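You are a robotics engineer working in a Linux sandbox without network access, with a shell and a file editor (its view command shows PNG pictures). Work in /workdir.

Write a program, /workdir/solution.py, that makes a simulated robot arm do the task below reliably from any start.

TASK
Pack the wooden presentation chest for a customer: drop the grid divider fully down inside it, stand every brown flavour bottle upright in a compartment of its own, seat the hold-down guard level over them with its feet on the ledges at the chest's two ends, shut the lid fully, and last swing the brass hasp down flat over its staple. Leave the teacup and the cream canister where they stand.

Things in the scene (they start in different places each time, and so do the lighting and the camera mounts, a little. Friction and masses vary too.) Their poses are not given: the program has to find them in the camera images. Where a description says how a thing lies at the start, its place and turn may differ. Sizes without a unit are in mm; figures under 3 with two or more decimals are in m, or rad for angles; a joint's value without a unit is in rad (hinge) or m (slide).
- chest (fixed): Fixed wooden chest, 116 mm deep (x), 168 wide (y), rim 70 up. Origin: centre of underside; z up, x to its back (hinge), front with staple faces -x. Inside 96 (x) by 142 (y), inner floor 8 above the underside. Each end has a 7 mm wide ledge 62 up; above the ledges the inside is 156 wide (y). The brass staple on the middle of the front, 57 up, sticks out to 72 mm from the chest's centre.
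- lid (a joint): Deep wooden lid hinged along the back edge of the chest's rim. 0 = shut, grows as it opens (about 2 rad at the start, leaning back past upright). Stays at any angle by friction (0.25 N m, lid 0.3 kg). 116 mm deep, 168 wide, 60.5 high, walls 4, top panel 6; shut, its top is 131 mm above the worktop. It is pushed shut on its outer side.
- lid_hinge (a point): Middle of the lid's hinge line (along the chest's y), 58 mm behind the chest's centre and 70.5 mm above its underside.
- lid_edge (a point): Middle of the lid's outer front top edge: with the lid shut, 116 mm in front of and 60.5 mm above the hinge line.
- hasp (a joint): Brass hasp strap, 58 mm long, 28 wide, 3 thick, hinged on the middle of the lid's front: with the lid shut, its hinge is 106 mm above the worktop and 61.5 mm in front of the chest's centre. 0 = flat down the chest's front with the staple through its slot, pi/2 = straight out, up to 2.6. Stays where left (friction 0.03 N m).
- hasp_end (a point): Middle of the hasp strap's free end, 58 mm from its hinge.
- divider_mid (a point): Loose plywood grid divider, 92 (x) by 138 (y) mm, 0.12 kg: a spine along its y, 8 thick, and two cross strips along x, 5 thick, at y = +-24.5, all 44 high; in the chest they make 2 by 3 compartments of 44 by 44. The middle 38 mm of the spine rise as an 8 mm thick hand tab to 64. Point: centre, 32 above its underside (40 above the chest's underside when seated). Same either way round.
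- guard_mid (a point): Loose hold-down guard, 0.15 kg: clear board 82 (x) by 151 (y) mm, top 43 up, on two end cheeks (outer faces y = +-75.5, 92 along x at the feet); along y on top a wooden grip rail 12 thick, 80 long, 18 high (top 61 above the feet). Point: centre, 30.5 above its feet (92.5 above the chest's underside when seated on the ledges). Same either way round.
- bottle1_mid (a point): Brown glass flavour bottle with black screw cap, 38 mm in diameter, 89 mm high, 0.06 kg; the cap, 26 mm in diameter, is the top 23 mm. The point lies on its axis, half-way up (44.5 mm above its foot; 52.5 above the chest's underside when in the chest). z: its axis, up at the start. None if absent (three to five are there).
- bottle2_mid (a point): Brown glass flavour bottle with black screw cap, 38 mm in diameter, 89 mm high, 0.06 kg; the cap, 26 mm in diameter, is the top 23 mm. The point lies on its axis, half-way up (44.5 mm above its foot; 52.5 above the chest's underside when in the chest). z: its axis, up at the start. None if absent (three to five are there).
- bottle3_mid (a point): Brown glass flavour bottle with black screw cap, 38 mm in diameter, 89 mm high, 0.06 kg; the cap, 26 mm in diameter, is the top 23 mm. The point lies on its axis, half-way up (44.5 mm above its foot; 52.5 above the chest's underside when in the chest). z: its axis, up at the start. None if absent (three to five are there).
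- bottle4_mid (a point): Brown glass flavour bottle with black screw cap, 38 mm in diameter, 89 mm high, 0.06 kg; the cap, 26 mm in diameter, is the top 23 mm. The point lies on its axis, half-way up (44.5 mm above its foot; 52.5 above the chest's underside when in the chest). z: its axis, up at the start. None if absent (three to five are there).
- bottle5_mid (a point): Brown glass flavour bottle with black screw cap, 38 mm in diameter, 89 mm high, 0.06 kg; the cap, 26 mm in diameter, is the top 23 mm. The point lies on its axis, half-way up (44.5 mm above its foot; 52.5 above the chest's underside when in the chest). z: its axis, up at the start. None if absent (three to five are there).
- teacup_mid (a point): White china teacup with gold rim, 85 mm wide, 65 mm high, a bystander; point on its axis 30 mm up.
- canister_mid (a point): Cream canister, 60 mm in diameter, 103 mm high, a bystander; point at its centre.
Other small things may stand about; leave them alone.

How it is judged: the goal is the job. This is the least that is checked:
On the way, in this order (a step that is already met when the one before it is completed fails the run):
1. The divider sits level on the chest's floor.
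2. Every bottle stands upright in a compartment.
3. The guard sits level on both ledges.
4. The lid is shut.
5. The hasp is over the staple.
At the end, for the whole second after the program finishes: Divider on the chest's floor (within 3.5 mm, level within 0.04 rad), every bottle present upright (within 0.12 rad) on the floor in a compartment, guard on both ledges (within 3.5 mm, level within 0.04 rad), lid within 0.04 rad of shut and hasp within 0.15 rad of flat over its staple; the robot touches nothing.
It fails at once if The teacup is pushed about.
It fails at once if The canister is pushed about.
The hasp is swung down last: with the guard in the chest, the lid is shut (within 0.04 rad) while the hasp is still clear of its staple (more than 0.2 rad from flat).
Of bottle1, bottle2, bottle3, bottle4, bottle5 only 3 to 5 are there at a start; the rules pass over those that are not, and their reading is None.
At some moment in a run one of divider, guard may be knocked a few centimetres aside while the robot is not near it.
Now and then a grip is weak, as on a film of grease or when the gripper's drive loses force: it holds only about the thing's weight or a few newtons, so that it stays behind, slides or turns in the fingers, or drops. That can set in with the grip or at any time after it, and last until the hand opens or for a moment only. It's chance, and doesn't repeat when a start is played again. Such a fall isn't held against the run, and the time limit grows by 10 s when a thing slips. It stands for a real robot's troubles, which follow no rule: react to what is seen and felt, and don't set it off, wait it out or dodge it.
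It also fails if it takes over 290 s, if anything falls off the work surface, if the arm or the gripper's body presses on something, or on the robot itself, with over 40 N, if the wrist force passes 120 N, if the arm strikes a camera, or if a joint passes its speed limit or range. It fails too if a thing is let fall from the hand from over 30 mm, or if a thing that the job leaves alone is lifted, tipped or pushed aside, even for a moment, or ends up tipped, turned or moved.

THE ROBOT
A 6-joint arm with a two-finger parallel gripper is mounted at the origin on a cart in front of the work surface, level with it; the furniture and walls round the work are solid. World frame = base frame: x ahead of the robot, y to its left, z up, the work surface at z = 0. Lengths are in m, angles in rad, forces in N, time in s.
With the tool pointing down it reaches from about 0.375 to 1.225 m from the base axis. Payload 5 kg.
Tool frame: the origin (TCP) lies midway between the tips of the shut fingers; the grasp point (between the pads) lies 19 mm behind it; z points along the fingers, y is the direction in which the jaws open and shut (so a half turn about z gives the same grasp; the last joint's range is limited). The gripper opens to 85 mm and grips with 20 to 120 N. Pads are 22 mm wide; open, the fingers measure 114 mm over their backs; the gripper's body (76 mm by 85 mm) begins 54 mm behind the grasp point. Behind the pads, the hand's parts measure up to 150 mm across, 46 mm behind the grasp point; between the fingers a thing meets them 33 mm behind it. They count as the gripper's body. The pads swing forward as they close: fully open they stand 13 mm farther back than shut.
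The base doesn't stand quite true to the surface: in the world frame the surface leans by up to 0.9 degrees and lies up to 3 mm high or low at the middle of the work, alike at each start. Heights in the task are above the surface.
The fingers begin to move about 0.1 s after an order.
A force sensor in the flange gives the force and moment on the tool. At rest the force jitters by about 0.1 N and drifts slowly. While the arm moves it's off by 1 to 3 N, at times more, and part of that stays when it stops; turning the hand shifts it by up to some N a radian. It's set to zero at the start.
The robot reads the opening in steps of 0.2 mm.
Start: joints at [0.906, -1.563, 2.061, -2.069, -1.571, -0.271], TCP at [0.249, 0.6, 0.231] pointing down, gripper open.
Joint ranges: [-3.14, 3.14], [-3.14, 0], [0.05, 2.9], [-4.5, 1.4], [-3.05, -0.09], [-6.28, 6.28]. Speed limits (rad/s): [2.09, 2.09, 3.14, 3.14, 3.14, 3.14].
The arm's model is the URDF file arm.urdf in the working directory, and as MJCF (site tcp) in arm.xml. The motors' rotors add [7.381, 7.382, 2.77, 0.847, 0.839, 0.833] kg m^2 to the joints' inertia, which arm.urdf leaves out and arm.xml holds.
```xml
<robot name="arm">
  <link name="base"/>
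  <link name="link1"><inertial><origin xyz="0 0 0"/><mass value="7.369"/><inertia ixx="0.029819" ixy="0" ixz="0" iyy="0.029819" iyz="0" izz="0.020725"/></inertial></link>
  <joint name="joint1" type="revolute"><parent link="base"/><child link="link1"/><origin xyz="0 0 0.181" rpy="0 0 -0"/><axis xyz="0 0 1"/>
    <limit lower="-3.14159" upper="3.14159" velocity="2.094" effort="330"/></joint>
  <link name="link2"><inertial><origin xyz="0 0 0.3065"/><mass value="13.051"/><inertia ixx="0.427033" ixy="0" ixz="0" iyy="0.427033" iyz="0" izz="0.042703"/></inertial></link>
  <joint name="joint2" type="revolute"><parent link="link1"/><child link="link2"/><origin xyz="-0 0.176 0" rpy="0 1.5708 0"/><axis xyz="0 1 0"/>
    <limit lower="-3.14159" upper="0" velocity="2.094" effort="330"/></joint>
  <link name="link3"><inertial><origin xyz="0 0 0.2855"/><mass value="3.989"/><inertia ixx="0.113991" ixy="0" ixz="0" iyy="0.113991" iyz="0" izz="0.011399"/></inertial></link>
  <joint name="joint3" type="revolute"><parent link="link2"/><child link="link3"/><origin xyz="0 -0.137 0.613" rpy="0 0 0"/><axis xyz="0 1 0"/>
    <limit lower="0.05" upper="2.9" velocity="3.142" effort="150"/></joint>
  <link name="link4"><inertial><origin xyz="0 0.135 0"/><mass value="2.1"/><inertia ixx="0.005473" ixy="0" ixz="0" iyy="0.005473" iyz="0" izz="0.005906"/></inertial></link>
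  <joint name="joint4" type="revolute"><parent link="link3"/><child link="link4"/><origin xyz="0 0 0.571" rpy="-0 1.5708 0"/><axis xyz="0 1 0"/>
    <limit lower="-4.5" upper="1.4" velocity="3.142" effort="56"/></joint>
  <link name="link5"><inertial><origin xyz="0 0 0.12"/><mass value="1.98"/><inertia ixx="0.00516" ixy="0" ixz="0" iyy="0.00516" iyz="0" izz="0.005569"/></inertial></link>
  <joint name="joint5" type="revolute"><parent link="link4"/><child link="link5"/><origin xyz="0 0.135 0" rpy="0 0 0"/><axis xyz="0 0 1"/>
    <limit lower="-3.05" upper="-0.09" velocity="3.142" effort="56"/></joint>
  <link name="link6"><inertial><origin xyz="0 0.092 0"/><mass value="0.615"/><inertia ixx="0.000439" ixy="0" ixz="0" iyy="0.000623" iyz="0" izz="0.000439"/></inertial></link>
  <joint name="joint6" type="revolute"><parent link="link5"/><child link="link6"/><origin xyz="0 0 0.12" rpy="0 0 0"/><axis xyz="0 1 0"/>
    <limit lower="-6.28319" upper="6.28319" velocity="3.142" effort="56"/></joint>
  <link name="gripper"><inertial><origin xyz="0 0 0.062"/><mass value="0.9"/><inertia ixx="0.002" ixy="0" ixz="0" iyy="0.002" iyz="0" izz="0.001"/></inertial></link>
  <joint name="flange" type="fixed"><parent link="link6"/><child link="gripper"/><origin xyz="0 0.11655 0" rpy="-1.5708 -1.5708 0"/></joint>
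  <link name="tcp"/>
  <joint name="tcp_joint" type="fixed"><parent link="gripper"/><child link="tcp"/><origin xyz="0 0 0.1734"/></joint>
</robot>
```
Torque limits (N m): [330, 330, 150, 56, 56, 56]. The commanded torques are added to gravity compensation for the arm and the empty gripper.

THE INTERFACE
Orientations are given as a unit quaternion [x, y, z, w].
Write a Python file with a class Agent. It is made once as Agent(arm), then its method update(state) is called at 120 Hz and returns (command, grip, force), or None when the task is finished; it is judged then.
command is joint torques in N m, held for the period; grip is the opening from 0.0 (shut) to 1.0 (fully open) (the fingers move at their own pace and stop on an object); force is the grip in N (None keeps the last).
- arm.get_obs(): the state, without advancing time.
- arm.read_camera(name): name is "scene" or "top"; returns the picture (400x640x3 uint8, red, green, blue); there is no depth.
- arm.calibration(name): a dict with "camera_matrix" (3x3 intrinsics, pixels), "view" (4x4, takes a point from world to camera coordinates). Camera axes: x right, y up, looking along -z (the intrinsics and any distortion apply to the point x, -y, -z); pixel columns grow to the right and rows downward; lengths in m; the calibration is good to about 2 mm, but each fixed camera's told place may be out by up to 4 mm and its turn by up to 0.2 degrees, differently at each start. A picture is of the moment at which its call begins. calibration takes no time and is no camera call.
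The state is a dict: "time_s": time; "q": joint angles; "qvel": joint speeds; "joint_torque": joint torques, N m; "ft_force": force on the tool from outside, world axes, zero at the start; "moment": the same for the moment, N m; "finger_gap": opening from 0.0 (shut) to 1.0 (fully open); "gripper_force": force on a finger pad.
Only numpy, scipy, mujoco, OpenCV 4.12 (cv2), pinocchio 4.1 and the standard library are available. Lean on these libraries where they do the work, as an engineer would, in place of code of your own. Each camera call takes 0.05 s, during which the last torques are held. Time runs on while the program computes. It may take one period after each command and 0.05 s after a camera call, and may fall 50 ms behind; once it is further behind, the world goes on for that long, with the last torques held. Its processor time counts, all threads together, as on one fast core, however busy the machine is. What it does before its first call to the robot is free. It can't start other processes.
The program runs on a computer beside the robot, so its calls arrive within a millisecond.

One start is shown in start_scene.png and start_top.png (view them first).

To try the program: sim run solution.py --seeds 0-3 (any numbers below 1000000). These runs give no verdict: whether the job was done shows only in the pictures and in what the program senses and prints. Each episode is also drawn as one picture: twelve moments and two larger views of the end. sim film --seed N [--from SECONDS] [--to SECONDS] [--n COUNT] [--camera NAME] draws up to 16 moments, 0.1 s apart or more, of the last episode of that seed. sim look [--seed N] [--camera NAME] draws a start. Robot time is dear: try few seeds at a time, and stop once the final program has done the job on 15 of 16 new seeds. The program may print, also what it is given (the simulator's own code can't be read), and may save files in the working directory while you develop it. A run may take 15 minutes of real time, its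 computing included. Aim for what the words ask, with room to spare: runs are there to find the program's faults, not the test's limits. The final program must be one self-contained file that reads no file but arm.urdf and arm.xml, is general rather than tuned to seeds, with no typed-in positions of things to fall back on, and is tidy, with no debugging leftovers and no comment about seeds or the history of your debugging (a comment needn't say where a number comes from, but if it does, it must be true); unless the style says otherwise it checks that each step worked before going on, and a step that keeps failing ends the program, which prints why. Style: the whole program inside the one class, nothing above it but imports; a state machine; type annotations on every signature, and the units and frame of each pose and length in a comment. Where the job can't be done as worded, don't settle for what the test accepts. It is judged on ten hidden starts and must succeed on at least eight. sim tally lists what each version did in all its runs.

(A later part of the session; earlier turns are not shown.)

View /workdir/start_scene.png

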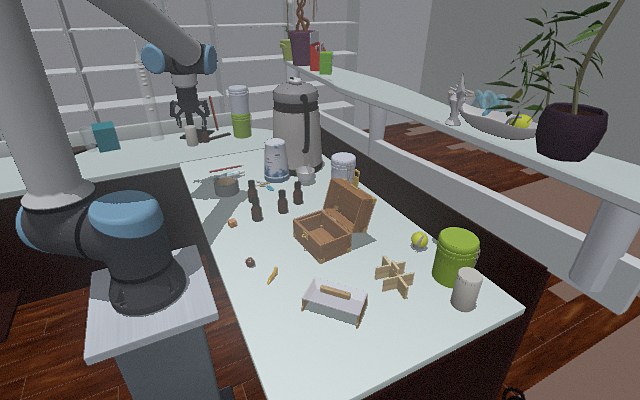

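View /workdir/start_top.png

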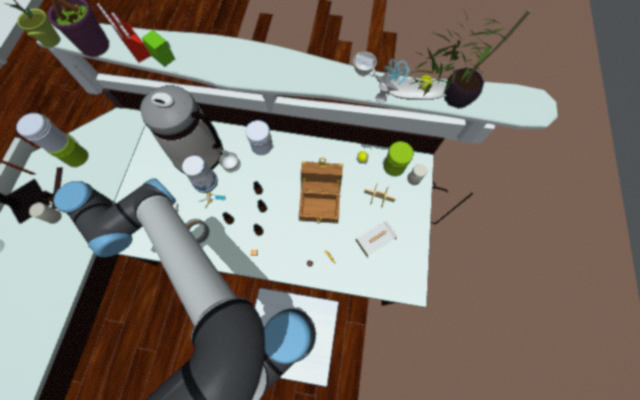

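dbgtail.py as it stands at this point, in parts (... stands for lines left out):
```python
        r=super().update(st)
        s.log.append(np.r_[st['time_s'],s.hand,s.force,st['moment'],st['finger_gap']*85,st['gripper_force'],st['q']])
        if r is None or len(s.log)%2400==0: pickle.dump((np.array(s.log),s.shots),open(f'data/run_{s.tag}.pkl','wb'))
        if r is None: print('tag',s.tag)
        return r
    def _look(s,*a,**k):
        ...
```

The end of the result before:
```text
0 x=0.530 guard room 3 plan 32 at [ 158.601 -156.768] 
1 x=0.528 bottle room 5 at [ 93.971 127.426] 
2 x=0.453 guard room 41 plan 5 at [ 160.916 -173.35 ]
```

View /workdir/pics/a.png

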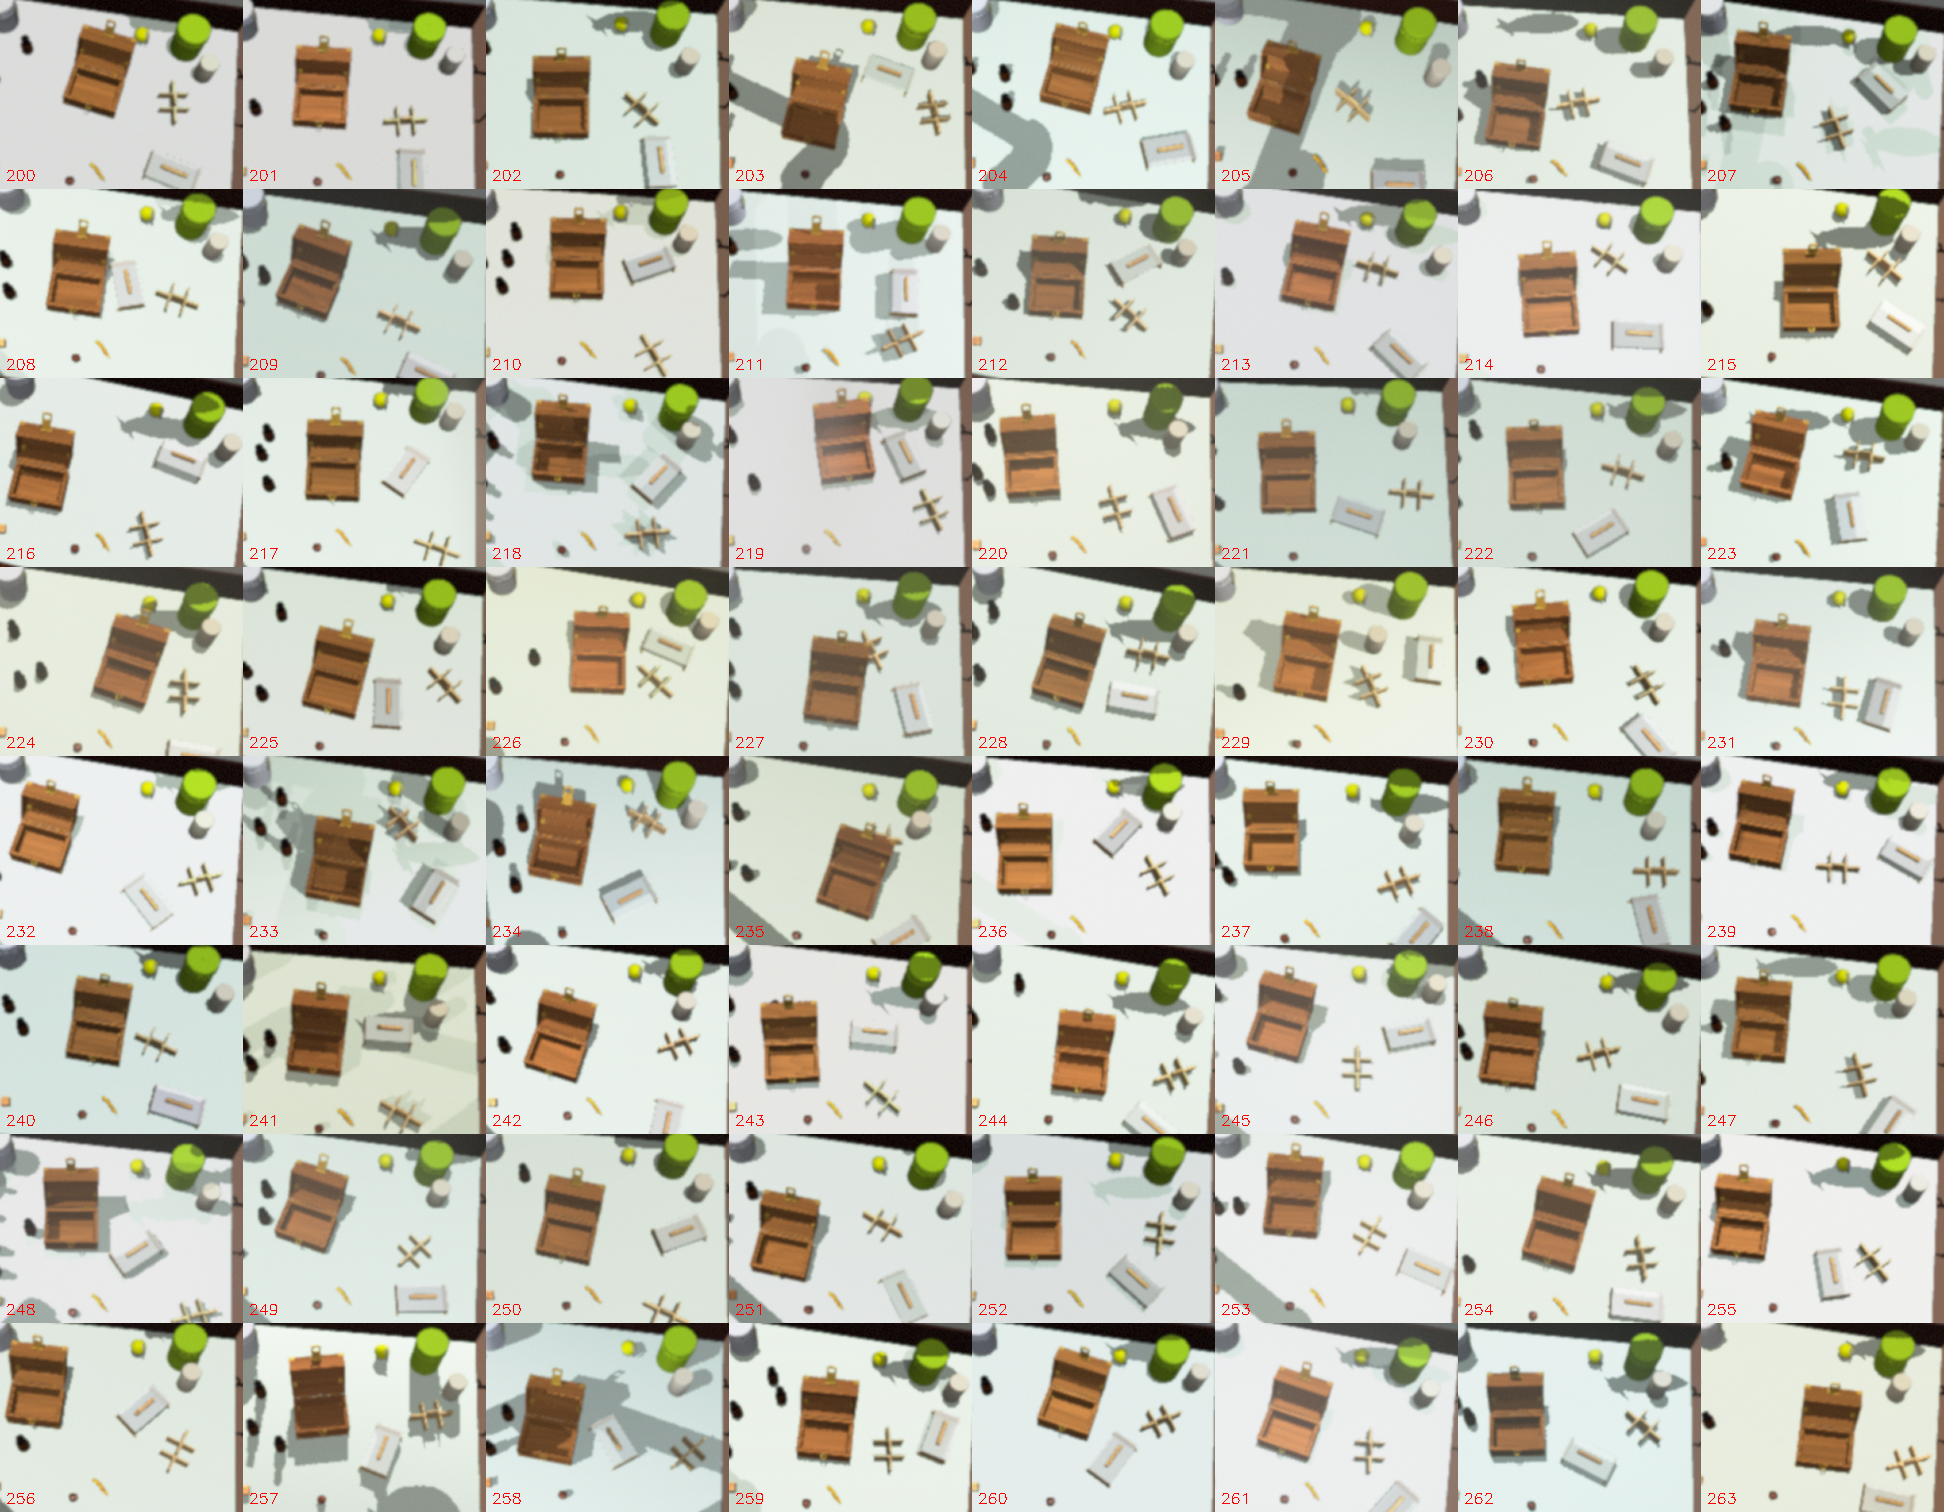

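```bash
cd /workdir; for s in 203 208 227 235 241 258; do sim run grab.py --seeds $s >/dev/null; mv data/g_*.pkl data/s$s.pkl; done; cp solution.py v1.py; python3 - <<'E'
s=open('solution.py').read()
def rep(a,b):
    global s
    assert s.count(a)==1,a
    s=s.replace(a,b)
def between(a,b,new):
    global s
    i=s.index(a); j=s.index(b,i) if b else len(s)
    s=s[:i]+new+s[j:]

between('    MAX_FAILURES','    # Shapes:','''    MAX_FAILURES = 5  # of one state in a row
    MAX_REVIEWS = 30
    MIN_ROOM = 0.002  # m, between the hand and the things round a grasp

    # Heights in m, chest frame.
    FLOOR, LEDGE, RIM, LID_TOP = 0.008, 0.062, 0.070, 0.131
    # Middles of the compartments, (x, y) in m, chest frame.
    COMPARTMENTS = ((0.026, -0.0495), (0.026, 0.0495), (0.026, 0.0), (-0.026, -0.0495), (-0.026, 0.0495), (-0.026, 0.0))
    LID_OPEN, LID_TIPPED = 1.87, 1.15  # rad: room to pack the chest; room to see and reach behind it

    # The loose things, all in m. Above the thing's underside: its origin, its top, and the TCP when it is gripped.
    # Then the thickness gripped, the jaws' opening on the way in, the radius it sweeps when turned, the height
    # of its seat (chest frame), and how far above the seat it must stop to count as caught on an edge.
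    THINGS = {
        "divider": {"origin": 0.0, "top": 0.064, "grip": 0.036, "width": 0.008, "opening": 0.034, "radius": 0.075,
                    "seat": FLOOR, "caught": 0.04},
        "bottle": {"origin": 0.0445, "top": 0.089, "grip": 0.069, "width": 0.026, "opening": 0.044, "radius": 0.019,
                   "seat": FLOOR, "caught": 0.03},
        "guard": {"origin": 0.0, "top": 0.061, "grip": 0.046, "width": 0.012, "opening": 0.034, "radius": 0.089,
                  "seat": LEDGE, "caught": 0.004},
    }
    GLASS = 0.038  # m, a bottle's diameter: a bottle that lies is gripped by its glass
    CARRY_HEIGHT = 0.122  # m above the surface, of a carried thing's underside: clears canister and packed bottles
''')
between('        self.held: str | None','        self.machine =','''        self.job = "divider"  # the kind of thing being packed
        self.loose: list[np.ndarray] = []  # poses of the things of that kind outside the chest
        self.waiting: list[np.ndarray] = []  # those of them to fetch next
        self.looked_behind = False  # whether the lid has been tipped to look for things of that kind
        self.upset = False  # whether a step has failed, so that a thing may have fallen
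        self.reviews = 0
        self.bottles_seen = 0
        self.filled: list[int] = []  # indices of the compartments in use
        self.sounded = True  # False while a dropped bottle may have fallen into a compartment
        self.held = False
        self.held_gap = 0.0  # m, the opening when the thing was gripped
        self.trail: list[np.ndarray] = []  # the hand's poses since then
''')
between('        states = {','    @staticmethod\n    def _require','''        states = {
            "survey": (self._state_survey, "survey"),
            "probe": (self._state_probe, "survey"),
            "review": (self._state_review, "review"),
            "pack": (self._state_pack, "review"),
            "relocate": (self._state_relocate, "review"),
            "stand_up": (self._state_stand_up, "review"),
            "sound": (self._state_sound, "review"),
            "tip_lid": (self._state_tip_lid, "review"),
            "open_lid": (self._state_open_lid, "review"),
            "shut_lid": (self._state_shut_lid, "shut_lid"),
            "hasp": (self._state_hasp, "hasp"),
        }
        failures: Counter[str] = Counter()
        state = "survey"
        while state != "done":
            action, retry = states[state]
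            try:
                following = yield from action()
                failures[state] = 0
            except RuntimeError as trouble:
                print(f"{self.sensed['time_s']:.1f} s, {state}: {trouble}")
                failures[state] += 1
                self.upset = True
                yield from self._back_off()
                if failures[state] >= self.MAX_FAILURES:
                    print(f"Giving up: '{state}' failed {failures[state]} times running, last because {trouble}.")
                    return
                following = retry
            state = following
        print(f"Chest packed with {len(self.filled)} bottles and fastened after {self.sensed['time_s']:.1f} s.")

''')
between('        return "divider"\n','    def _state_tip_lid','''        return "review"

    def _state_review(self) -> Step:
        """Looks for what is to be packed next and decides how to get at it."""
        self.reviews += 1
        self._require(self.reviews <= self.MAX_REVIEWS, f"packing the {self.job} makes no headway")
        views = yield from self._look()
        self._read_hinges(views)
        lid_open = self.chest[4] > self.LID_OPEN - 0.13
        self.loose = self._find(self.job, views)
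        if self.job == "bottle":
            if len(self.filled) + len(self.loose) < self.bottles_seen and lid_open and not self.sounded:
                return "sound"
            self.bottles_seen = max(self.bottles_seen, len(self.filled) + len(self.loose))
            if lid_open and not self.loose and (self.looked_behind or len(self.filled) >= 5):
                self._require(len(self.filled) >= max(3, self.bottles_seen), "a bottle is missing")
                self.job, self.looked_behind = "guard", False
                self.loose = self._find(self.job, views)

        self.loose.sort(key=self._distance_to_chest)
        open_chest = self._chest_points(np.r_[self.chest[:4], max(self.chest[4], self.LID_OPEN - 0.05), self.chest[5]])
        easy, awkward = [], []
        for pose in self.loose:
            plain = not self._lies(pose) and self._best_grasp(self._grasps(pose), open_chest)[1] > self.MIN_ROOM
            (easy if plain else awkward).append(pose)
        if easy and lid_open:
            self.waiting = easy
            return "pack"
        for pose in awkward:
            self.waiting = [pose]
            if self._lies(pose) and self._stand_up_plan(pose):
                return "stand_up"
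            if self._best_grasp(self._grasps(pose, unusual=True), self._obstacles(pose))[1] > self.MIN_ROOM:
                return "relocate"
        if not lid_open:
            self.looked_behind = True
            return "open_lid"
        self._require(not self.looked_behind, f"there is no room to grip the {self.job}" if awkward
                      else f"the {self.job} is not to be seen")
        return "tip_lid"

    def _state_pack(self) -> Step:
        """Fetches the next waiting thing and seats it in the chest."""
        pose, thing = self.waiting.pop(0), self.THINGS[self.job]
        yield from self._pause()
        grasp, _ = self._best_grasp(self._grasps(pose), self._obstacles(pose))
        if self.job != "bottle":
            yield from self._pick_up(pose, grasp)
            yield from self._seat(self._in_chest(0, 0, thing["seat"] + thing["grip"], np.pi / 2))
            if self.job == "guard":
                return "shut_lid"
            self.job, self.looked_behind = "bottle", False
            return "review"
        free = [index for index in range(len(self.COMPARTMENTS)) if index not in self.filled]
        self._require(bool(free), "no compartment is free")
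        yield from self._pick_up(pose, grasp)
        self.sounded = False
        yield from self._seat(self._in_chest(*self.COMPARTMENTS[free[0]], thing["seat"] + thing["grip"]))
        self.sounded = True
        self.filled.append(free[0])
        self.loose = [other for other in self.loose if other is not pose]
        if self.waiting:
            return "pack"
        return "review" if self.loose or self.looked_behind or len(self.filled) >= 5 else "tip_lid"

    def _state_relocate(self) -> Step:
        """Moves an awkwardly placed thing to a clear spot; turns a lying bottle so that it can be stood up."""
        pose = self.waiting.pop(0)
        grasp, _ = self._best_grasp(self._grasps(pose, unusual=True), self._obstacles(pose))
        spot = self._clear_spot(pose)
        yield from self._pick_up(pose, grasp)
        turn = self._turn_to_front(np.r_[spot, pose[2:]]) if self._lies(pose) else 0.0
        offset = Rotation.from_euler("z", turn).apply(grasp[:3] - pose[:3])  # m, surface frame
        yield from self._put_down(np.r_[spot + offset[:2], grasp[2], self.hand[3] + turn, self.hand[4:]])
        return "review"

    def _state_stand_up(self) -> Step:
        """Grips a lying bottle aslant and stands it up where it lay, by a half turn about the fingers."""
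        pose = self.waiting.pop(0)
        grasp, upright = self._stand_up_plan(pose)
        yield from self._pick_up(pose, grasp)
        upright = self._nearest(upright, self.hand)
        upright[3] -= np.copysign(np.pi, self.hand[3])
        upright[4] *= -1
        yield from self._put_down(upright)
        return "review"

    def _state_sound(self) -> Step:
        """Feels the free compartments for a bottle that was dropped."""
        self.sounded = True
        top = self.FLOOR + self.THINGS["bottle"]["top"]
        for index, (x, y) in enumerate(self.COMPARTMENTS):
            if index not in self.filled and len(self.filled) + len(self.loose) < self.bottles_seen:
                over = self._in_chest(x, y, top + 0.05)
                yield from self._move(over) if self.hand[2] < over[2] + 0.01 else self._travel(over, 0.0)
                if abs((yield from self._touch_top(top))) < 0.002:
                    self.filled.append(index)
                yield from self._move(over)
        return "review"

''')
between('    def _state_guard','    def _state_shut_lid','')
rep('''        self._require(abs(proud) < 0.0025, f"the hasp stays {1000 * proud:.1f} mm from flat")
''','''        self._require(abs(proud) < 0.0025, f"the hasp stays {1000 * proud:.1f} mm from flat")
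        self._read_hinges((yield from self._look()))
        self._require(self.chest[5] < 0.4, "the hasp is seen to stand out")
''')
between('    def _pack_fitting','    def _push_lid','''    def _pick_up(self, pose: np.ndarray, grasp: np.ndarray) -> Step:
        """Grips the thing at `pose` with the hand at `grasp`, and lifts it to a place from which it can pass the lid."""
        width, opening = self._jaws(pose)
        if self.job == "bottle":
            yield from self._travel(self._along(grasp, 0.12 if grasp[4] else 0.04), opening)
            yield from self._move(self._along(grasp, 0.04))
        else:  # these may be knocked aside while the hand is away, so the scene camera checks once more
            before, _ = self._fit(self.job, pose, (0, 1, 3), self._hide(self._views()[1:], "chest", self.chest))
            yield from self._travel(self._along(grasp, 0.1), opening)
            views = yield from self._look(from_home=False)
            now, quality = self._fit(self.job, before, (0, 1, 3), self._hide(views[1:], "chest", self.chest))
            self._require(not quality[0] < 0.5 and np.abs((now - before) * (1, 1, 1, 0.05, 0, 0)).max() < 0.003,
                          f"the {self.job} has moved")
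        yield from self._move(grasp, 0.05, 6.0)
        yield from self._grip()
        self.trail = [self.hand.copy()]
        self._require(abs(self.held_gap - width) < 0.004,
                      f"the fingers closed to {1000 * self.held_gap:.1f} mm, not on the {self.job}")
        self.held = True

        slide, sidestep = self._ways_round_lid(pose)
        if slide.any():
            yield from self._carry(self.hand + (0, 0, 0.006, 0, 0, 0))
            yield from self._carry(self.hand + slide)
            self.trail = [self.trail[0] + slide]
        yield from self._carry(self.hand + (0, 0, self.CARRY_HEIGHT + grasp[2] - self.hand[2], 0, 0, 0))
        yield from self._carry(self.hand + sidestep)

    def _grip(self) -> Step:
        yield from self._set_jaws(0.0)
        self.held_gap = self._gap()

    def _holding(self) -> bool:
        return self.held and self._gap() > self.held_gap - 0.004

    def _grip_firm(self) -> bool:
        return self.sensed["gripper_force"] > 0.6 * self.SQUEEZE

    def _carry(self, pose: np.ndarray, watch_grip: bool = True) -> Step:
        """Moves the hand with its load; with `watch_grip`, stops and fails as soon as the grip is felt to weaken."""
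        yield from self._move(pose, 0.14, watch_grip=watch_grip)
        self.trail.append(self.hand.copy())
        if watch_grip:
            self._require(self._holding(), f"the {self.job} slipped from the fingers")
            self._require(np.allclose(self.hand, pose, atol=0.001), f"the grip on the {self.job} weakened")

    def _put_down(self, pose: np.ndarray) -> Step:
        """Takes the lifted thing to where the hand is at `pose`, sets it on the worktop and lets go."""
        yield from self._carry(np.r_[pose[:2], self.hand[2], pose[3:]])
        yield from self._carry(pose + (0, 0, 0.02, 0, 0, 0), watch_grip=False)
        yield from self._feel(pose - (0, 0, 0.004, 0, 0, 0))
        yield from self._release(0.014)
        yield from self._move(self._along(self.hand, 0.07), 0.1)

    def _release(self, room: float) -> Step:
        """Opens the jaws by `room` (m)."""
        self.held = False
        yield from self._set_jaws(min(self.held_gap + room, self.STROKE))

    def _seat(self, goal: np.ndarray) -> Step:
        """Takes the lifted thing into the chest, where the hand is at `goal`, lets go and checks that it is seated."""
        thing, goal = self.THINGS[self.job], self._nearest(goal, self.hand)
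        height = self.CARRY_HEIGHT + thing["grip"]
        x, y, _ = self._apply(np.linalg.inv(self._chest_frame()), self.hand[:3])
        front = 0.052 - thing["radius"]  # m, chest frame: in front of this the thing may turn without meeting the lid
        if x > front:
            yield from self._carry(np.r_[self._in_chest(front, y, height)[:3], self.hand[3:]])
        if front < 0:
            yield from self._carry(np.r_[self._in_chest(front, 0, height)[:3], goal[3:]], watch_grip=False)
        yield from self._carry(np.r_[goal[:2], height, goal[3:]], watch_grip=False)
        felt_seat = False
        if self._holding():
            yield from self._carry(np.r_[goal[:2], self.RIM + 0.008 + thing["grip"], goal[3:]], watch_grip=False)
            felt_seat = yield from self._insert(goal)
        top = thing["seat"] + thing["top"]
        if self._holding():
            yield from self._release(0.009)
        self.held = False
        yield from self._move(np.r_[goal[:2], max(self.hand[2] + thing["top"] - thing["grip"], top) + 0.01, goal[3:]])
        if felt_seat and self.job == "bottle":
            return
        proud = yield from self._touch_top(top)
        self._require(np.isfinite(proud), f"the {self.job} was lost on the way")
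        if abs(proud) > 0.002:  # grip it again, so that it is taken back out
            yield from self._set_jaws(thing["opening"])
            yield from self._feel(goal + (0, 0, proud, 0, 0, 0))
            yield from self._grip()
            self.held = self.held_gap > thing["width"] - 0.004
            raise RuntimeError(f"the {self.job} stands {1000 * proud:.1f} mm too high")

    def _insert(self, goal: np.ndarray) -> Step:
        """Lowers the held thing, trying places nearby if it catches an edge; returns whether it met its seat."""
        # Offsets in m, hand frame: the jaws centre the thing along y, so x is the less certain.
        offsets = np.array([(0, 0), (2.5, 0), (-2.5, 0), (5, 0), (-5, 0), (0, 2), (0, -2), (3, 2), (-3, 2), (3, -2), (-3, -2)]) / 1000
        for dx, dy in offsets:
            target = np.r_[self._apply(self._frame(goal), (dx, dy, -0.004)), goal[3:]]
            yield from self._move(np.r_[target[:2], self.hand[2:]], limit=10.0)
            landed = yield from self._feel(target)
            proud = self._tcp()[2] - goal[2]
            if proud < self.THINGS[self.job]["caught"] or not self._holding():
                return landed and self._holding() and self._grip_firm() and abs(proud) < 0.0015
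            yield from self._move(self.hand + (0, 0, 0.003, 0, 0, 0))
        raise RuntimeError(f"the {self.job} does not go in")

    def _touch_top(self, top: float) -> Step:
        """Feels down with the shut fingers; returns how far (m) above the height `top` they land, or infinity."""
        yield from self._set_jaws(0.0)
        touched = yield from self._feel(np.r_[self.hand[:2], top - 0.006, self.hand[3:]])
        proud = self._tcp()[2] - top
        yield from self._move(self.hand + (0, 0, 0.006, 0, 0, 0))
        return proud if touched else np.inf

''')
between('        """After a failure','    def _part_points','''        """After a failure: takes a thing that is still held back to where it stood, and draws the hand clear."""
        try:
            if self._holding():
                above = self.trail[0][2] + 0.035
                for pose in reversed(self.trail):
                    if self.hand[2] > above:
                        yield from self._move(np.r_[pose[:2], max(pose[2], above), pose[3:]], 0.14)
                yield from self._feel(np.r_[self.hand[:2], self.trail[0][2] - 0.003, self.hand[3:]])
        except RuntimeError as trouble:
            print(f"While taking the {self.job} back: {trouble}")
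        if self.opening == 0 and self._gap() > 0.003:
            yield from self._release(0.014)
        self.held = False
        with suppress(RuntimeError):
            yield from self._move(self._along(self.hand, 0.05), 0.08, np.inf)

    # ------------------------------------------------------------------ planning

    def _distance_to_chest(self, pose: np.ndarray) -> float:
        return float(np.linalg.norm(pose[:2] - self.chest[:2]))

    def _lies(self, pose: np.ndarray) -> bool:
        return self.job == "bottle" and pose[4] > 1

    def _jaws(self, pose: np.ndarray) -> tuple[float, float]:
        """The thickness gripped and the opening on the way in (m), for the thing at `pose`."""
        thing = self.THINGS[self.job]
        return (self.GLASS, self.GLASS + 0.018) if self._lies(pose) else (thing["width"], thing["opening"])

    def _grasps(self, pose: np.ndarray, unusual: bool = False) -> list[np.ndarray]:
        """Hand poses on a thing, best first. The `unusual` ones serve to move it but not to pack it."""
        thing = self.THINGS[self.job]
        if self._lies(pose):
            return [np.r_[pose[:2], 0.008, pose[3], 0, 0]]
        if self.job == "bottle":
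            turns = sorted(np.linspace(-np.pi, np.pi, 24, endpoint=False), key=abs)
            return [self._along(np.r_[pose[:2], thing["grip"] + 0.01, self.chest[3] + turn, lean, 0], -0.01)
                    for lean in ((0.0, 0.2, 0.35) if unusual else (0.0,)) for turn in turns if lean or abs(turn) < 1.6]
        shifts = (0.0, 0.014, -0.014, 0.026, -0.026) if unusual and self.job == "guard" else (0.0,)  # m, along the rail
        return [self._pose(self._frame(pose) @ self._frame((0, shift, thing["grip"], np.pi / 2, 0, 0))) for shift in shifts]

    def _turn_to_front(self, bottle: np.ndarray) -> float:
        """The turn that points a lying bottle's cap to the space before the chest, which is free of tall things."""
        x, y = self._in_chest(-0.06, 0, 0)[:2] - bottle[:2]
        return (np.arctan2(y, x) - bottle[3] + np.pi) % (2 * np.pi) - np.pi

    def _stand_up_plan(self, bottle: np.ndarray) -> tuple[np.ndarray, np.ndarray] | None:
        """The hand's poses on a lying bottle and on the same bottle upright, both leaning towards its cap's side."""
        grasp = self._along(np.r_[bottle[:4], np.pi / 4, 0], -0.008)
        upright = self._along(np.r_[bottle[:2], self.THINGS["bottle"]["origin"], bottle[3], np.pi / 4, 0], -0.008)
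        joints = self._solve(self._nearest(grasp, self.hand), self.joints)
        if abs(self._turn_to_front(bottle)) > 0.45 or joints is None or joints[2] > 2.8:
            return None
        return (grasp, upright) if self._room(grasp, self._obstacles(bottle), self._jaws(bottle)[1]) > self.MIN_ROOM else None

    def _ways_round_lid(self, pose: np.ndarray) -> tuple[np.ndarray, np.ndarray]:
        """Changes of pose that slide a thing from under the lid and, once it is lifted, out from behind it."""
        to_chest = np.linalg.inv(self._chest_frame())
        lid = self._part_points("lid", self._lid_hinge(self.chest[4]))
        back, half_width = lid[:, 0].max() + 0.004, lid[:, 1].max() + 0.004  # m, chest frame
        x, y, _ = self._apply(to_chest, self._thing_points(pose)).T
        side = np.sign(y.mean())
        behind = (x > 0.058) & (side * y < half_width + 0.006)
        under = behind & (x < back) & (side * y < half_width)
        slide, sidestep = np.zeros(3), np.zeros(3)  # m, chest frame
        if under.any():
            backwards, outwards = back - x[under].min(), half_width - (side * y[under]).min()
            slide[:2] = (backwards, 0) if backwards < outwards else (0, side * outwards)
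        if behind.any():
            sidestep[1] = side * (half_width + 0.006 - (side * y[behind]).min()) - slide[1]
        return np.r_[slide @ to_chest[:3, :3], 0, 0, 0], np.r_[sidestep @ to_chest[:3, :3], 0, 0, 0]

    def _clear_spot(self, pose: np.ndarray) -> np.ndarray:
        """A bare place on the worktop, on the same side of the chest as the thing at `pose`: (x, y) in m, surface frame."""
        view, radius = self._views()[0], self.THINGS[self.job]["radius"]
        even = cv2.morphologyEx(view["light"], cv2.MORPH_GRADIENT, np.ones((3, 3))) < 0.15
        bare = (view["light"] > 0.5) & (np.abs(view["warm"]) < 0.08) & even
        room = self.CELL * cv2.distanceTransform(self._plan(view, bare.astype(np.uint8), 0.0), cv2.DIST_L2, 5).ravel()
        columns, rows = np.meshgrid(*map(np.arange, self._plan_size()))
        places = self.AREA[0] + self.CELL * np.c_[columns.ravel(), rows.ravel()]
        across = self._chest_frame()[:2, 1]
        aside = (places - self.chest[:2]) @ across * np.sign((pose[:2] - self.chest[:2]) @ across)
        reach = np.linalg.norm(places, axis=1)
        allowed = (aside > max(0.16, 0.1 + radius)) & (aside < 0.36) & (reach > 0.45) & (reach < 0.67)
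        merit = np.minimum(room, max(0.08, radius + 0.015)) - 0.05 * np.linalg.norm(places - pose[:2], axis=1)
        best = np.argmax(np.where(allowed, merit, -np.inf))
        self._require(room[best] > max(0.045, radius), f"there is no clear place for the {self.job}")
        return places[best]

''')
between('    def _obstacles','    # ------------------------------------------------------------------ motion','''    def _thing_points(self, pose: np.ndarray) -> np.ndarray:
        """Points on the thing at `pose`, in m, surface frame."""
        if self.job == "bottle":
            return self._apply(self._frame(pose), np.vstack(self._bottle_points()))
        return self._part_points(self.job, self._frame(pose))

    def _obstacles(self, target: np.ndarray) -> np.ndarray:
        """Points on the chest and on the loose things other than `target`, in m, surface frame."""
        return np.vstack([self._chest_points(self.chest)] + [self._thing_points(pose) for pose in self.loose if pose is not target])

    def _room(self, hand: np.ndarray, points: np.ndarray, opening: float) -> float:
        """The distance (m) from obstacle `points` to the hand at a pose, and to the way it comes in."""
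        # Pads, links, knuckles, body and wrist as prisms: half sizes x and y, corner radius, lower end (m, hand frame).
        prisms = np.array([(self.PAD, opening / 2 + self.FINGER, 0, 0), (0.02, opening / 2 + 0.032, 0, 0.038),
                           (0.014, 0.07, 0, 0.06), (0.018, 0.023, 0.02, 0.073), (0, 0, 0.055, 0.173)])
        local = self._apply(np.linalg.inv(self._frame(hand)), points)[:, None]
        aside = np.linalg.norm(np.maximum(np.abs(local[..., :2]) - prisms[:, :2], 0), axis=-1) - prisms[:, 2]
        return float(np.maximum(aside, prisms[:, 3] - local[..., 2]).min())

    def _best_grasp(self, grasps: list[np.ndarray], points: np.ndarray) -> tuple[np.ndarray, float]:
        """The first grasp with ample room among obstacle `points`, or else the roomiest; and its room (m)."""
        best, most = grasps[0], -np.inf
        for grasp in grasps:
            opening = self.GLASS + 0.018 if grasp[2] < 0.02 else self.THINGS[self.job]["opening"]
            room = self._room(grasp, points, opening)
            if room > most:
                best, most = grasp, room
            if most > 0.014:
                break
        return best, most

''')
rep("from collections.abc import Generator, Sequence\n","from collections.abc import Generator, Sequence\nfrom contextlib import suppress\n")
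rep('        self.squeeze = 40.0  # N, ordered\n','')
rep('self.opening / self.STROKE, self.squeeze','self.opening / self.STROKE, self.SQUEEZE')
rep("    PAD = 0.011","    SQUEEZE = 60.0  # N\n    PAD = 0.011")
between('    def _follow','    def _feel','''    def _follow(self, path: Sequence[np.ndarray], duration: float, limit: float,
                steady: bool = False, watch_grip: bool = False) -> Step:
        """Moves the hand through evenly spaced poses, smoothly or at a `steady` speed.

        Stops and returns True if the force changes by `limit` (N). With `watch_grip`, brakes if the grip weakens.
        """
        curve = CubicSpline(np.linspace(0, 1, len(path)), path)
        knots = np.linspace(0, 1, max(len(path), 2 + int(np.abs((path[-1] - path[0]) * (20, 20, 20, 4, 4, 4)).max())))
        joints = [self.joints]
        for pose in curve(knots[1:]):
            joints.append(self._solve(pose, joints[-1]))
            self._require(joints[-1] is not None, "a place is out of reach")
        duration = max(duration, 1.9 * (np.abs(np.diff(joints, axis=0)) / self.JOINT_SPEED).max() / knots[1])
        time = np.linspace(0, duration, int(duration / self.PERIOD) + 2)[1:]
        speed = np.minimum(np.minimum(time, duration - time) / 0.1, 1) if steady else (time * (duration - time)) ** 2
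        bias, progress, pace = self.force.copy(), 0.0, 1.0
        for advance in speed / speed.sum():
            if np.linalg.norm(self.force - bias) > limit:
                self._stop()
                return True
            if limit >= self.BUMP:  # on fast moves the sensor's zero wanders
                bias += 0.03 * (self.force - bias)
            if pace < 1 or (watch_grip and not self._grip_firm()):
                pace -= self.PERIOD / 0.15
            progress += advance * max(pace, 0)
            pose = curve(progress)
            joints = self._solve(pose, self.joints)
            if joints is None:
                self._stop()
                raise RuntimeError("a place is out of reach")
            rates = (joints - self.joints) / self.PERIOD
            self.hand, self.joints, self.rates, self.accelerations = pose, joints, rates, (rates - self.rates) / self.PERIOD
            yield
            if pace <= 0:
                break
        self.rates, self.accelerations = np.zeros(6), np.zeros(6)
        return False

    def _sweep(self, path: Sequence[np.ndarray], duration: float, limit: float, watch_grip: bool = False) -> Step:
        """Follows a path that starts at the hand's pose and should meet less than `limit` (N)."""
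        poses = [self.hand]
        for pose in path[1:]:
            poses.append(pose if self.held else self._nearest(pose, poses[-1]))
        bumped = yield from self._follow(poses, duration, limit, watch_grip=watch_grip)
        self._require(not bumped, "the hand met resistance")

    def _move(self, pose: np.ndarray, speed: float = 0.25, limit: float = BUMP, watch_grip: bool = False) -> Step:
        """Moves the hand straight to a pose at a mean `speed` (m/s)."""
        yield from self._resume()
        change = (pose if self.held else self._nearest(pose, self.hand)) - self.hand
        distance, turn = np.linalg.norm(change[:3]), np.linalg.norm(change[3:])
        if distance + turn > 1e-4:
            duration = max(distance / speed, 2 * np.sqrt(distance), np.sqrt(turn), 0.15)
            yield from self._sweep([self.hand, pose], duration, limit, watch_grip)

''')
rep("    MAX_FAILURES =","    BUMP = 20.0  # N, a change of force that stops a fast move\n    MAX_FAILURES =")
rep('''        start, end = self.hand, self._nearest(pose, self.hand)
''','''        start, end = self.hand, self._nearest(pose, self.hand)
        if abs(end[3]) > 2.6:  # keeps the last joint well inside its range
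            end = self._nearest(pose, np.zeros(6))
''')
rep("np.linalg.norm(end[:2] - start[:2])), 20.0)","np.linalg.norm(end[:2] - start[:2])), self.BUMP)")
rep('''        size = np.round((self.AREA[1] - self.AREA[0]) / self.CELL).astype(int)
        return cv2.warpPerspective(image, self._plan_matrix(view, height), size, flags=cv2.INTER_LINEAR | cv2.WARP_INVERSE_MAP)
''','''        return cv2.warpPerspective(image, self._plan_matrix(view, height), self._plan_size(),
                                   flags=cv2.INTER_LINEAR | cv2.WARP_INVERSE_MAP)

    def _plan_size(self) -> np.ndarray:
        return np.round((self.AREA[1] - self.AREA[0]) / self.CELL).astype(int)
''')
rep("        extent = (self.AREA[1] - self.AREA[0]) / self.CELL\n","        extent = self._plan_size()\n")
rep("        shades = np.r_[0, np.ones(9), np.zeros(3)]  # the clear board counts as background\n","")
rep("inside = self._paint(faces, shades, corner, size)","inside = self._paint(faces, self.OPAQUE, corner, size)")
rep('    BLUR =','    OPAQUE = np.r_[0, np.ones(9), np.zeros(3)]  # shades that leave out the clear board\n    BLUR =')
between('    def _find_fitting',None,'''    def _likeness(self, kind: str, pose: np.ndarray, views: list[View]) -> np.ndarray:
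        """For each view, how well a thing's outline correlates with the picture (NaN where it is hidden)."""
        likeness = np.full(len(views), np.nan)
        for index, view in enumerate(views):
            faces = self._faces(kind, pose, view)
            window = self._bounds(faces)
            cover = self._render(faces, self.OPAQUE, *window, view)
            image = -self._crop(view["light"], *window) if kind == "bottle" else self._crop(view["wood"], *window)
            seen = self._crop(view["free"], *window) > 0.5
            core, near = seen & (cover > 0.5), seen & (cv2.dilate(cover, np.ones((3, 3))) > 0.06)
            if core.sum() > 0.25 * cover.sum():
                right_colour = np.median(image[core]) > -0.65 and np.ptp(image[near]) > 0.1
                likeness[index] = np.corrcoef(image[near], cover[near])[0, 1] if right_colour else 0.0
        return likeness

    def _find(self, kind: str, views: list[View]) -> list[np.ndarray]:
        """The poses of the things of a kind outside the chest."""
        views = self._hide(views, "chest", self.chest)
        return self._find_bottles(views) if kind == "bottle" else self._find_fitting(kind, views)

    def _find_fitting(self, kind: str, views: list[View]) -> list[np.ndarray]:
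        """The pose of the divider or the guard, if it is seen. After a fall it may lean on something."""
        found = self._search(kind, [np.array([0, 0, 0, yaw, 0, 0]) for yaw in np.arange(16) * np.pi / 16], views)
        best, most = [], 0.6
        for _, guess in found[:3]:
            poses = [self._fit(kind, guess, (0, 1, 3), views)[0]]
            if self.upset:
                leaning, _ = self._fit(kind, poses[0] + (0, 0, 0.01, 0, 0, 0), range(6), views, 14)
                poses += [leaning] if np.linalg.norm(leaning[4:]) > 0.08 and leaning[2] > 0 else []
            for pose in poses:
                likeness = np.nan_to_num(self._likeness(kind, pose, views), nan=0.4).mean()
                if likeness > most:
                    best, most = [pose], likeness
        return best

    def _find_bottles(self, views: list[View]) -> list[np.ndarray]:
        """The poses of the bottles that are seen. After a fall some may lie."""
        guesses = [pose for _, pose in self._search("bottle", [np.array([0, 0, 0.0445, 0, 0, 0])], views[:1])[:20]]
        if self.upset:
            lying = [np.array([0, 0, self.GLASS / 2, yaw, np.pi / 2, 0]) for yaw in np.arange(12) * np.pi / 6]
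            for _, pose in self._search("bottle", lying, views[:1])[:12]:
                guesses += [pose, pose + (0, 0, 0, np.pi, 0, 0)]
        scored = []
        for guess in guesses:
            pose, _ = self._fit("bottle", guess, (0, 1, 3) if guess[4] else (0, 1), views, 5)
            likeness = np.nan_to_num(self._likeness("bottle", pose, views), nan=0.55) @ (0.7, 0.3)
            if likeness > (0.76 if guess[4] else 0.69):
                scored.append(np.r_[likeness, pose])
        bottles = []
        for entry in sorted(scored, key=tuple, reverse=True):
            pixel = self._project(views[0], entry[1:4])
            if all(np.linalg.norm(pixel - self._project(views[0], other[:3])) > 7 for other in bottles):
                bottles.append(entry[1:])
        refined = []
        for pose in bottles:
            clear = views
            for other in bottles:
                clear = clear if other is pose else self._hide(clear, "bottle", other)
            refined.append(self._fit("bottle", pose, (0, 1, 3) if pose[4] else (0, 1), clear)[0])
        return refined
''')
open('solution.py','w').write(s)
s=open('dbgtail.py').read()
between('    def _find_bottles','VERB=1','''    def _find(s,k,v):
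        b=super()._find(k,v); print('\\n   lid',s.chest[4:].round(2),k,[tuple(float(round(x,3)) for x in p[[0,1,3,4]]) for p in b]); return b
''')
s=s.replace('VERB=1','VERB=0').replace("if r is None: print('tag',s.tag)","if r is None: print('tag',s.tag,'end',s.chest[4:])")
open('dbgtail.py','w').write(s)
E
cat > tb.py <<'E'
from tv import *
from multiprocessing import Pool
def one(s):
    A=Agent(Fake(load(s))); run(A._state_survey())
    for _ in range(2):
      for name,view in zip(A.pictures,A._views()):
        seen,_=A._fit("chest",A.chest,(0,1),[view]); A.pixel_shift[name]+=A._project(view,seen[:3])-A._project(view,A.chest[:3])
    V=A._views(); v=A._hide(V,'chest',A.chest); o=f'{s} '; c=A.chest.copy(); A._read_hinges(V)
    if abs(c-A.chest).max()>.1: o+=f'HINGE {c[4:]} {A.chest[4:]}'
    for k in ['divider','guard']:
        f=A._search(k,[np.array([0,0,0,y,0,0]) for y in np.arange(16)*np.pi/16],v)
        L=[np.nan_to_num(A._likeness(k,A._fit(k,g,(0,1,3),v)[0],v),nan=.4).mean() for _,g in f[:3]]
        o+=f'{k[0]} {np.array(L).round(2)} '
        A.upset=True; r=A._find(k,V)
        if r and r[0][4:].any(): o+=f'LEAN {r[0]}'
    A.upset=False; n=len(A._find('bottle',V)); A.upset=True; t=time.process_time(); b=A._find('bottle',V)
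    L=[np.nan_to_num(A._likeness('bottle',p,v),nan=.55)@(.7,.3) for p in b]
    return o+f'n {n} {len(b)} min {min(L):.2f} t {time.process_time()-t:.1f} '+str([p for p in b if p[4] or not(.27<p[0]<.72 and .08<p[1]<.42)] or '')
print('\n'.join(Pool(4).map(one,ALL)))
E
OMP_NUM_THREADS=1 python3 tb.py
```

```text
0 d [0.9  0.27 0.34] g [0.87 0.54 0.3 ] n 4 4 min 0.90 t 0.7 
1 d [0.82 0.2  0.4 ] g [0.85 0.34 0.07] n 5 5 min 0.79 t 0.7 
2 d [0.88 0.2  0.43] g [0.85 0.39 0.43] n 5 5 min 0.78 t 0.7 
3 d [0.87 0.28 0.4 ] g [0.83 0.13 0.39] n 5 5 min 0.84 t 0.7 
4 d [0.86 0.3  0.44] g [0.86 0.42 0.13] n 4 4 min 0.83 t 0.7 
5 d [0.85 0.28 0.38] g [0.85 0.39 0.13] n 3 3 min 0.83 t 0.7 
6 d [0.84 0.27 0.31] g [0.87 0.38 0.14] n 4 4 min 0.93 t 0.7 
7 d [0.8  0.24 0.45] g [0.81 0.47 0.13] n 5 5 min 0.89 t 0.7 
8 d [0.89 0.28 0.15] g [0.87 0.45 0.14] n 3 3 min 0.92 t 0.6 
9 d [0.83 0.27 0.38] g [0.87 0.43 0.11] n 3 3 min 0.88 t 0.7 
10 HINGE [1.886 1.792] [1.889 1.388]d [0.93 0.21 0.15] g [0.89 0.4  0.11] n 3 3 min 0.88 t 0.7 
11 HINGE [1.848 1.637] [1.862 1.906]d [0.91 0.24 0.41] g [0.87 0.11 0.34] n 3 3 min 0.85 t 0.6 
12 d [0.85 0.25 0.34] g [0.83 0.13 0.07] n 2 2 min 0.80 t 0.6 
13 d [0.87 0.21 0.4 ] g [0.85 0.36 0.21] n 5 5 min 0.83 t 0.7 
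14 d [0.88 0.24 0.42] g [0.88 0.13 0.44] n 5 5 min 0.87 t 0.7 
15 HINGE [1.902 1.713] [1.901 1.405]d [0.87 0.23 0.15] g [0.74 0.4  0.4 ] n 3 3 min 0.84 t 0.6 
16 HINGE [1.901 1.818] [1.904 1.287]d [0.81 0.27 0.37] g [0.79 0.16 0.06] n 5 5 min 0.86 t 0.7 
17 d [0.88 0.21 0.38] g [0.9  0.13 0.36] n 4 4 min 0.90 t 0.7 
18 d [0.85 0.23 0.37] g [0.67 0.15 0.37] n 5 5 min 0.81 t 0.7 
19 d [0.77 0.25 0.29] g [0.75 0.13 0.3 ] n 5 5 min 0.78 t 0.7 
20 HINGE [1.855 1.897] [1.867 1.321]d [0.91 0.22 0.4 ] g [0.87 0.5  0.29] n 4 4 min 0.85 t 0.7 
21 d [0.85 0.23 0.12] g [0.84 0.36 0.11] n 4 4 min 0.82 t 0.7 
22 d [0.79 0.27 0.44] g [0.85 0.14 0.26] n 4 4 min 0.88 t 0.6 
23 d [0.92 0.27 0.17] g [0.89 0.33 0.14] n 5 5 min 0.85 t 0.7 
100 d [0.8  0.25 0.3 ] g [0.79 0.14 0.43] n 4 4 min 0.87 t 0.7 
104 d [0.87 0.23 0.37] g [0.83 0.46 0.1 ] n 5 5 min 0.88 t 0.7 
106 d [0.9  0.25 0.15] LEAN [ 0.586 -0.339  0.004  0.695 -0.088  0.008]g [0.92 0.5  0.13] n 4 4 min 0.79 t 0.7 
108 HINGE [1.859 2.115] [1.853 1.327]d [0.88 0.23 0.39] g [0.87 0.11 0.28] n 5 5 min 0.83 t 0.6 
110 HINGE [1.82  1.486] [1.861 1.89 ]d [0.93 0.2  0.45] g [0.92 0.13 0.33] n 5 5 min 0.82 t 0.6 
111 d [0.94 0.25 0.41] g [0.87 0.58 0.41] n 5 5 min 0.77 t 0.7 
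115 HINGE [1.83  1.761] [1.831 1.372]d [0.85 0.26 0.36] g [0.88 0.11 0.34] n 3 3 min 0.92 t 0.6 
121 d [0.9  0.27 0.35] g [0.91 0.32 0.13] n 5 5 min 0.81 t 0.7 
123 d [0.86 0.22 0.43] g [0.73 0.32 0.13] n 3 3 min 0.90 t 0.6 
128 d [0.92 0.26 0.39] g [0.87 0.43 0.12] n 3 3 min 0.80 t 0.6 
133 d [0.91 0.21 0.42] g [0.85 0.43 0.11] n 4 4 min 0.82 t 0.6 
138 HINGE [1.93  1.286] [1.944 1.647]d [0.86 0.28 0.32] g [0.87 0.12 0.28] n 4 4 min 0.81 t 0.6 
140 d [0.92 0.23 0.38] g [0.86 0.55 0.11] n 3 3 min 0.89 t 0.6 
141 d [0.93 0.28 0.41] g [0.89 0.38 0.44] n 5 5 min 0.80 t 0.6 
146 d [0.79 0.26 0.37] g [0.79 0.13 0.39] n 5 5 min 0.75 t 0.6 
150 d [0.84 0.29 0.09] g [0.86 0.13 0.38] n 5 5 min 0.84 t 0.6 
151 d [0.93 0.22 0.39] g [0.9  0.34 0.38] n 5 5 min 0.84 t 0.6 
155 d [0.86 0.23 0.34] g [0.88 0.39 0.11] n 2 2 min 0.82 t 0.6 
157 d [0.74 0.3  0.33] g [0.69 0.37 0.14] n 3 3 min 0.84 t 0.6 
159 d [0.91 0.28 0.38] g [0.87 0.14 0.35] n 3 3 min 0.83 t 0.6 
203 d [0.86 0.17 0.38] g [0.85 0.13 0.31] n 5 5 min 0.83 t 0.6 
208 d [0.88 0.24 0.33] g [0.88 0.56 0.42] n 3 3 min 0.94 t 0.6 
227 d [0.86 0.22 0.17] g [0.87 0.4  0.14] n 5 5 min 0.86 t 0.6 
235 d [0.25 0.67 0.29] g [0.86 0.12 0.41] n 4 4 min 0.88 t 0.6 
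241 d [0.83 0.25 0.37] g [0.83 0.5  0.44] n 5 5 min 0.84 t 0.6 
258 d [0.9  0.22 0.41] g [0.89 0.47 0.22] n 4 4 min 0.86 t 0.5
```

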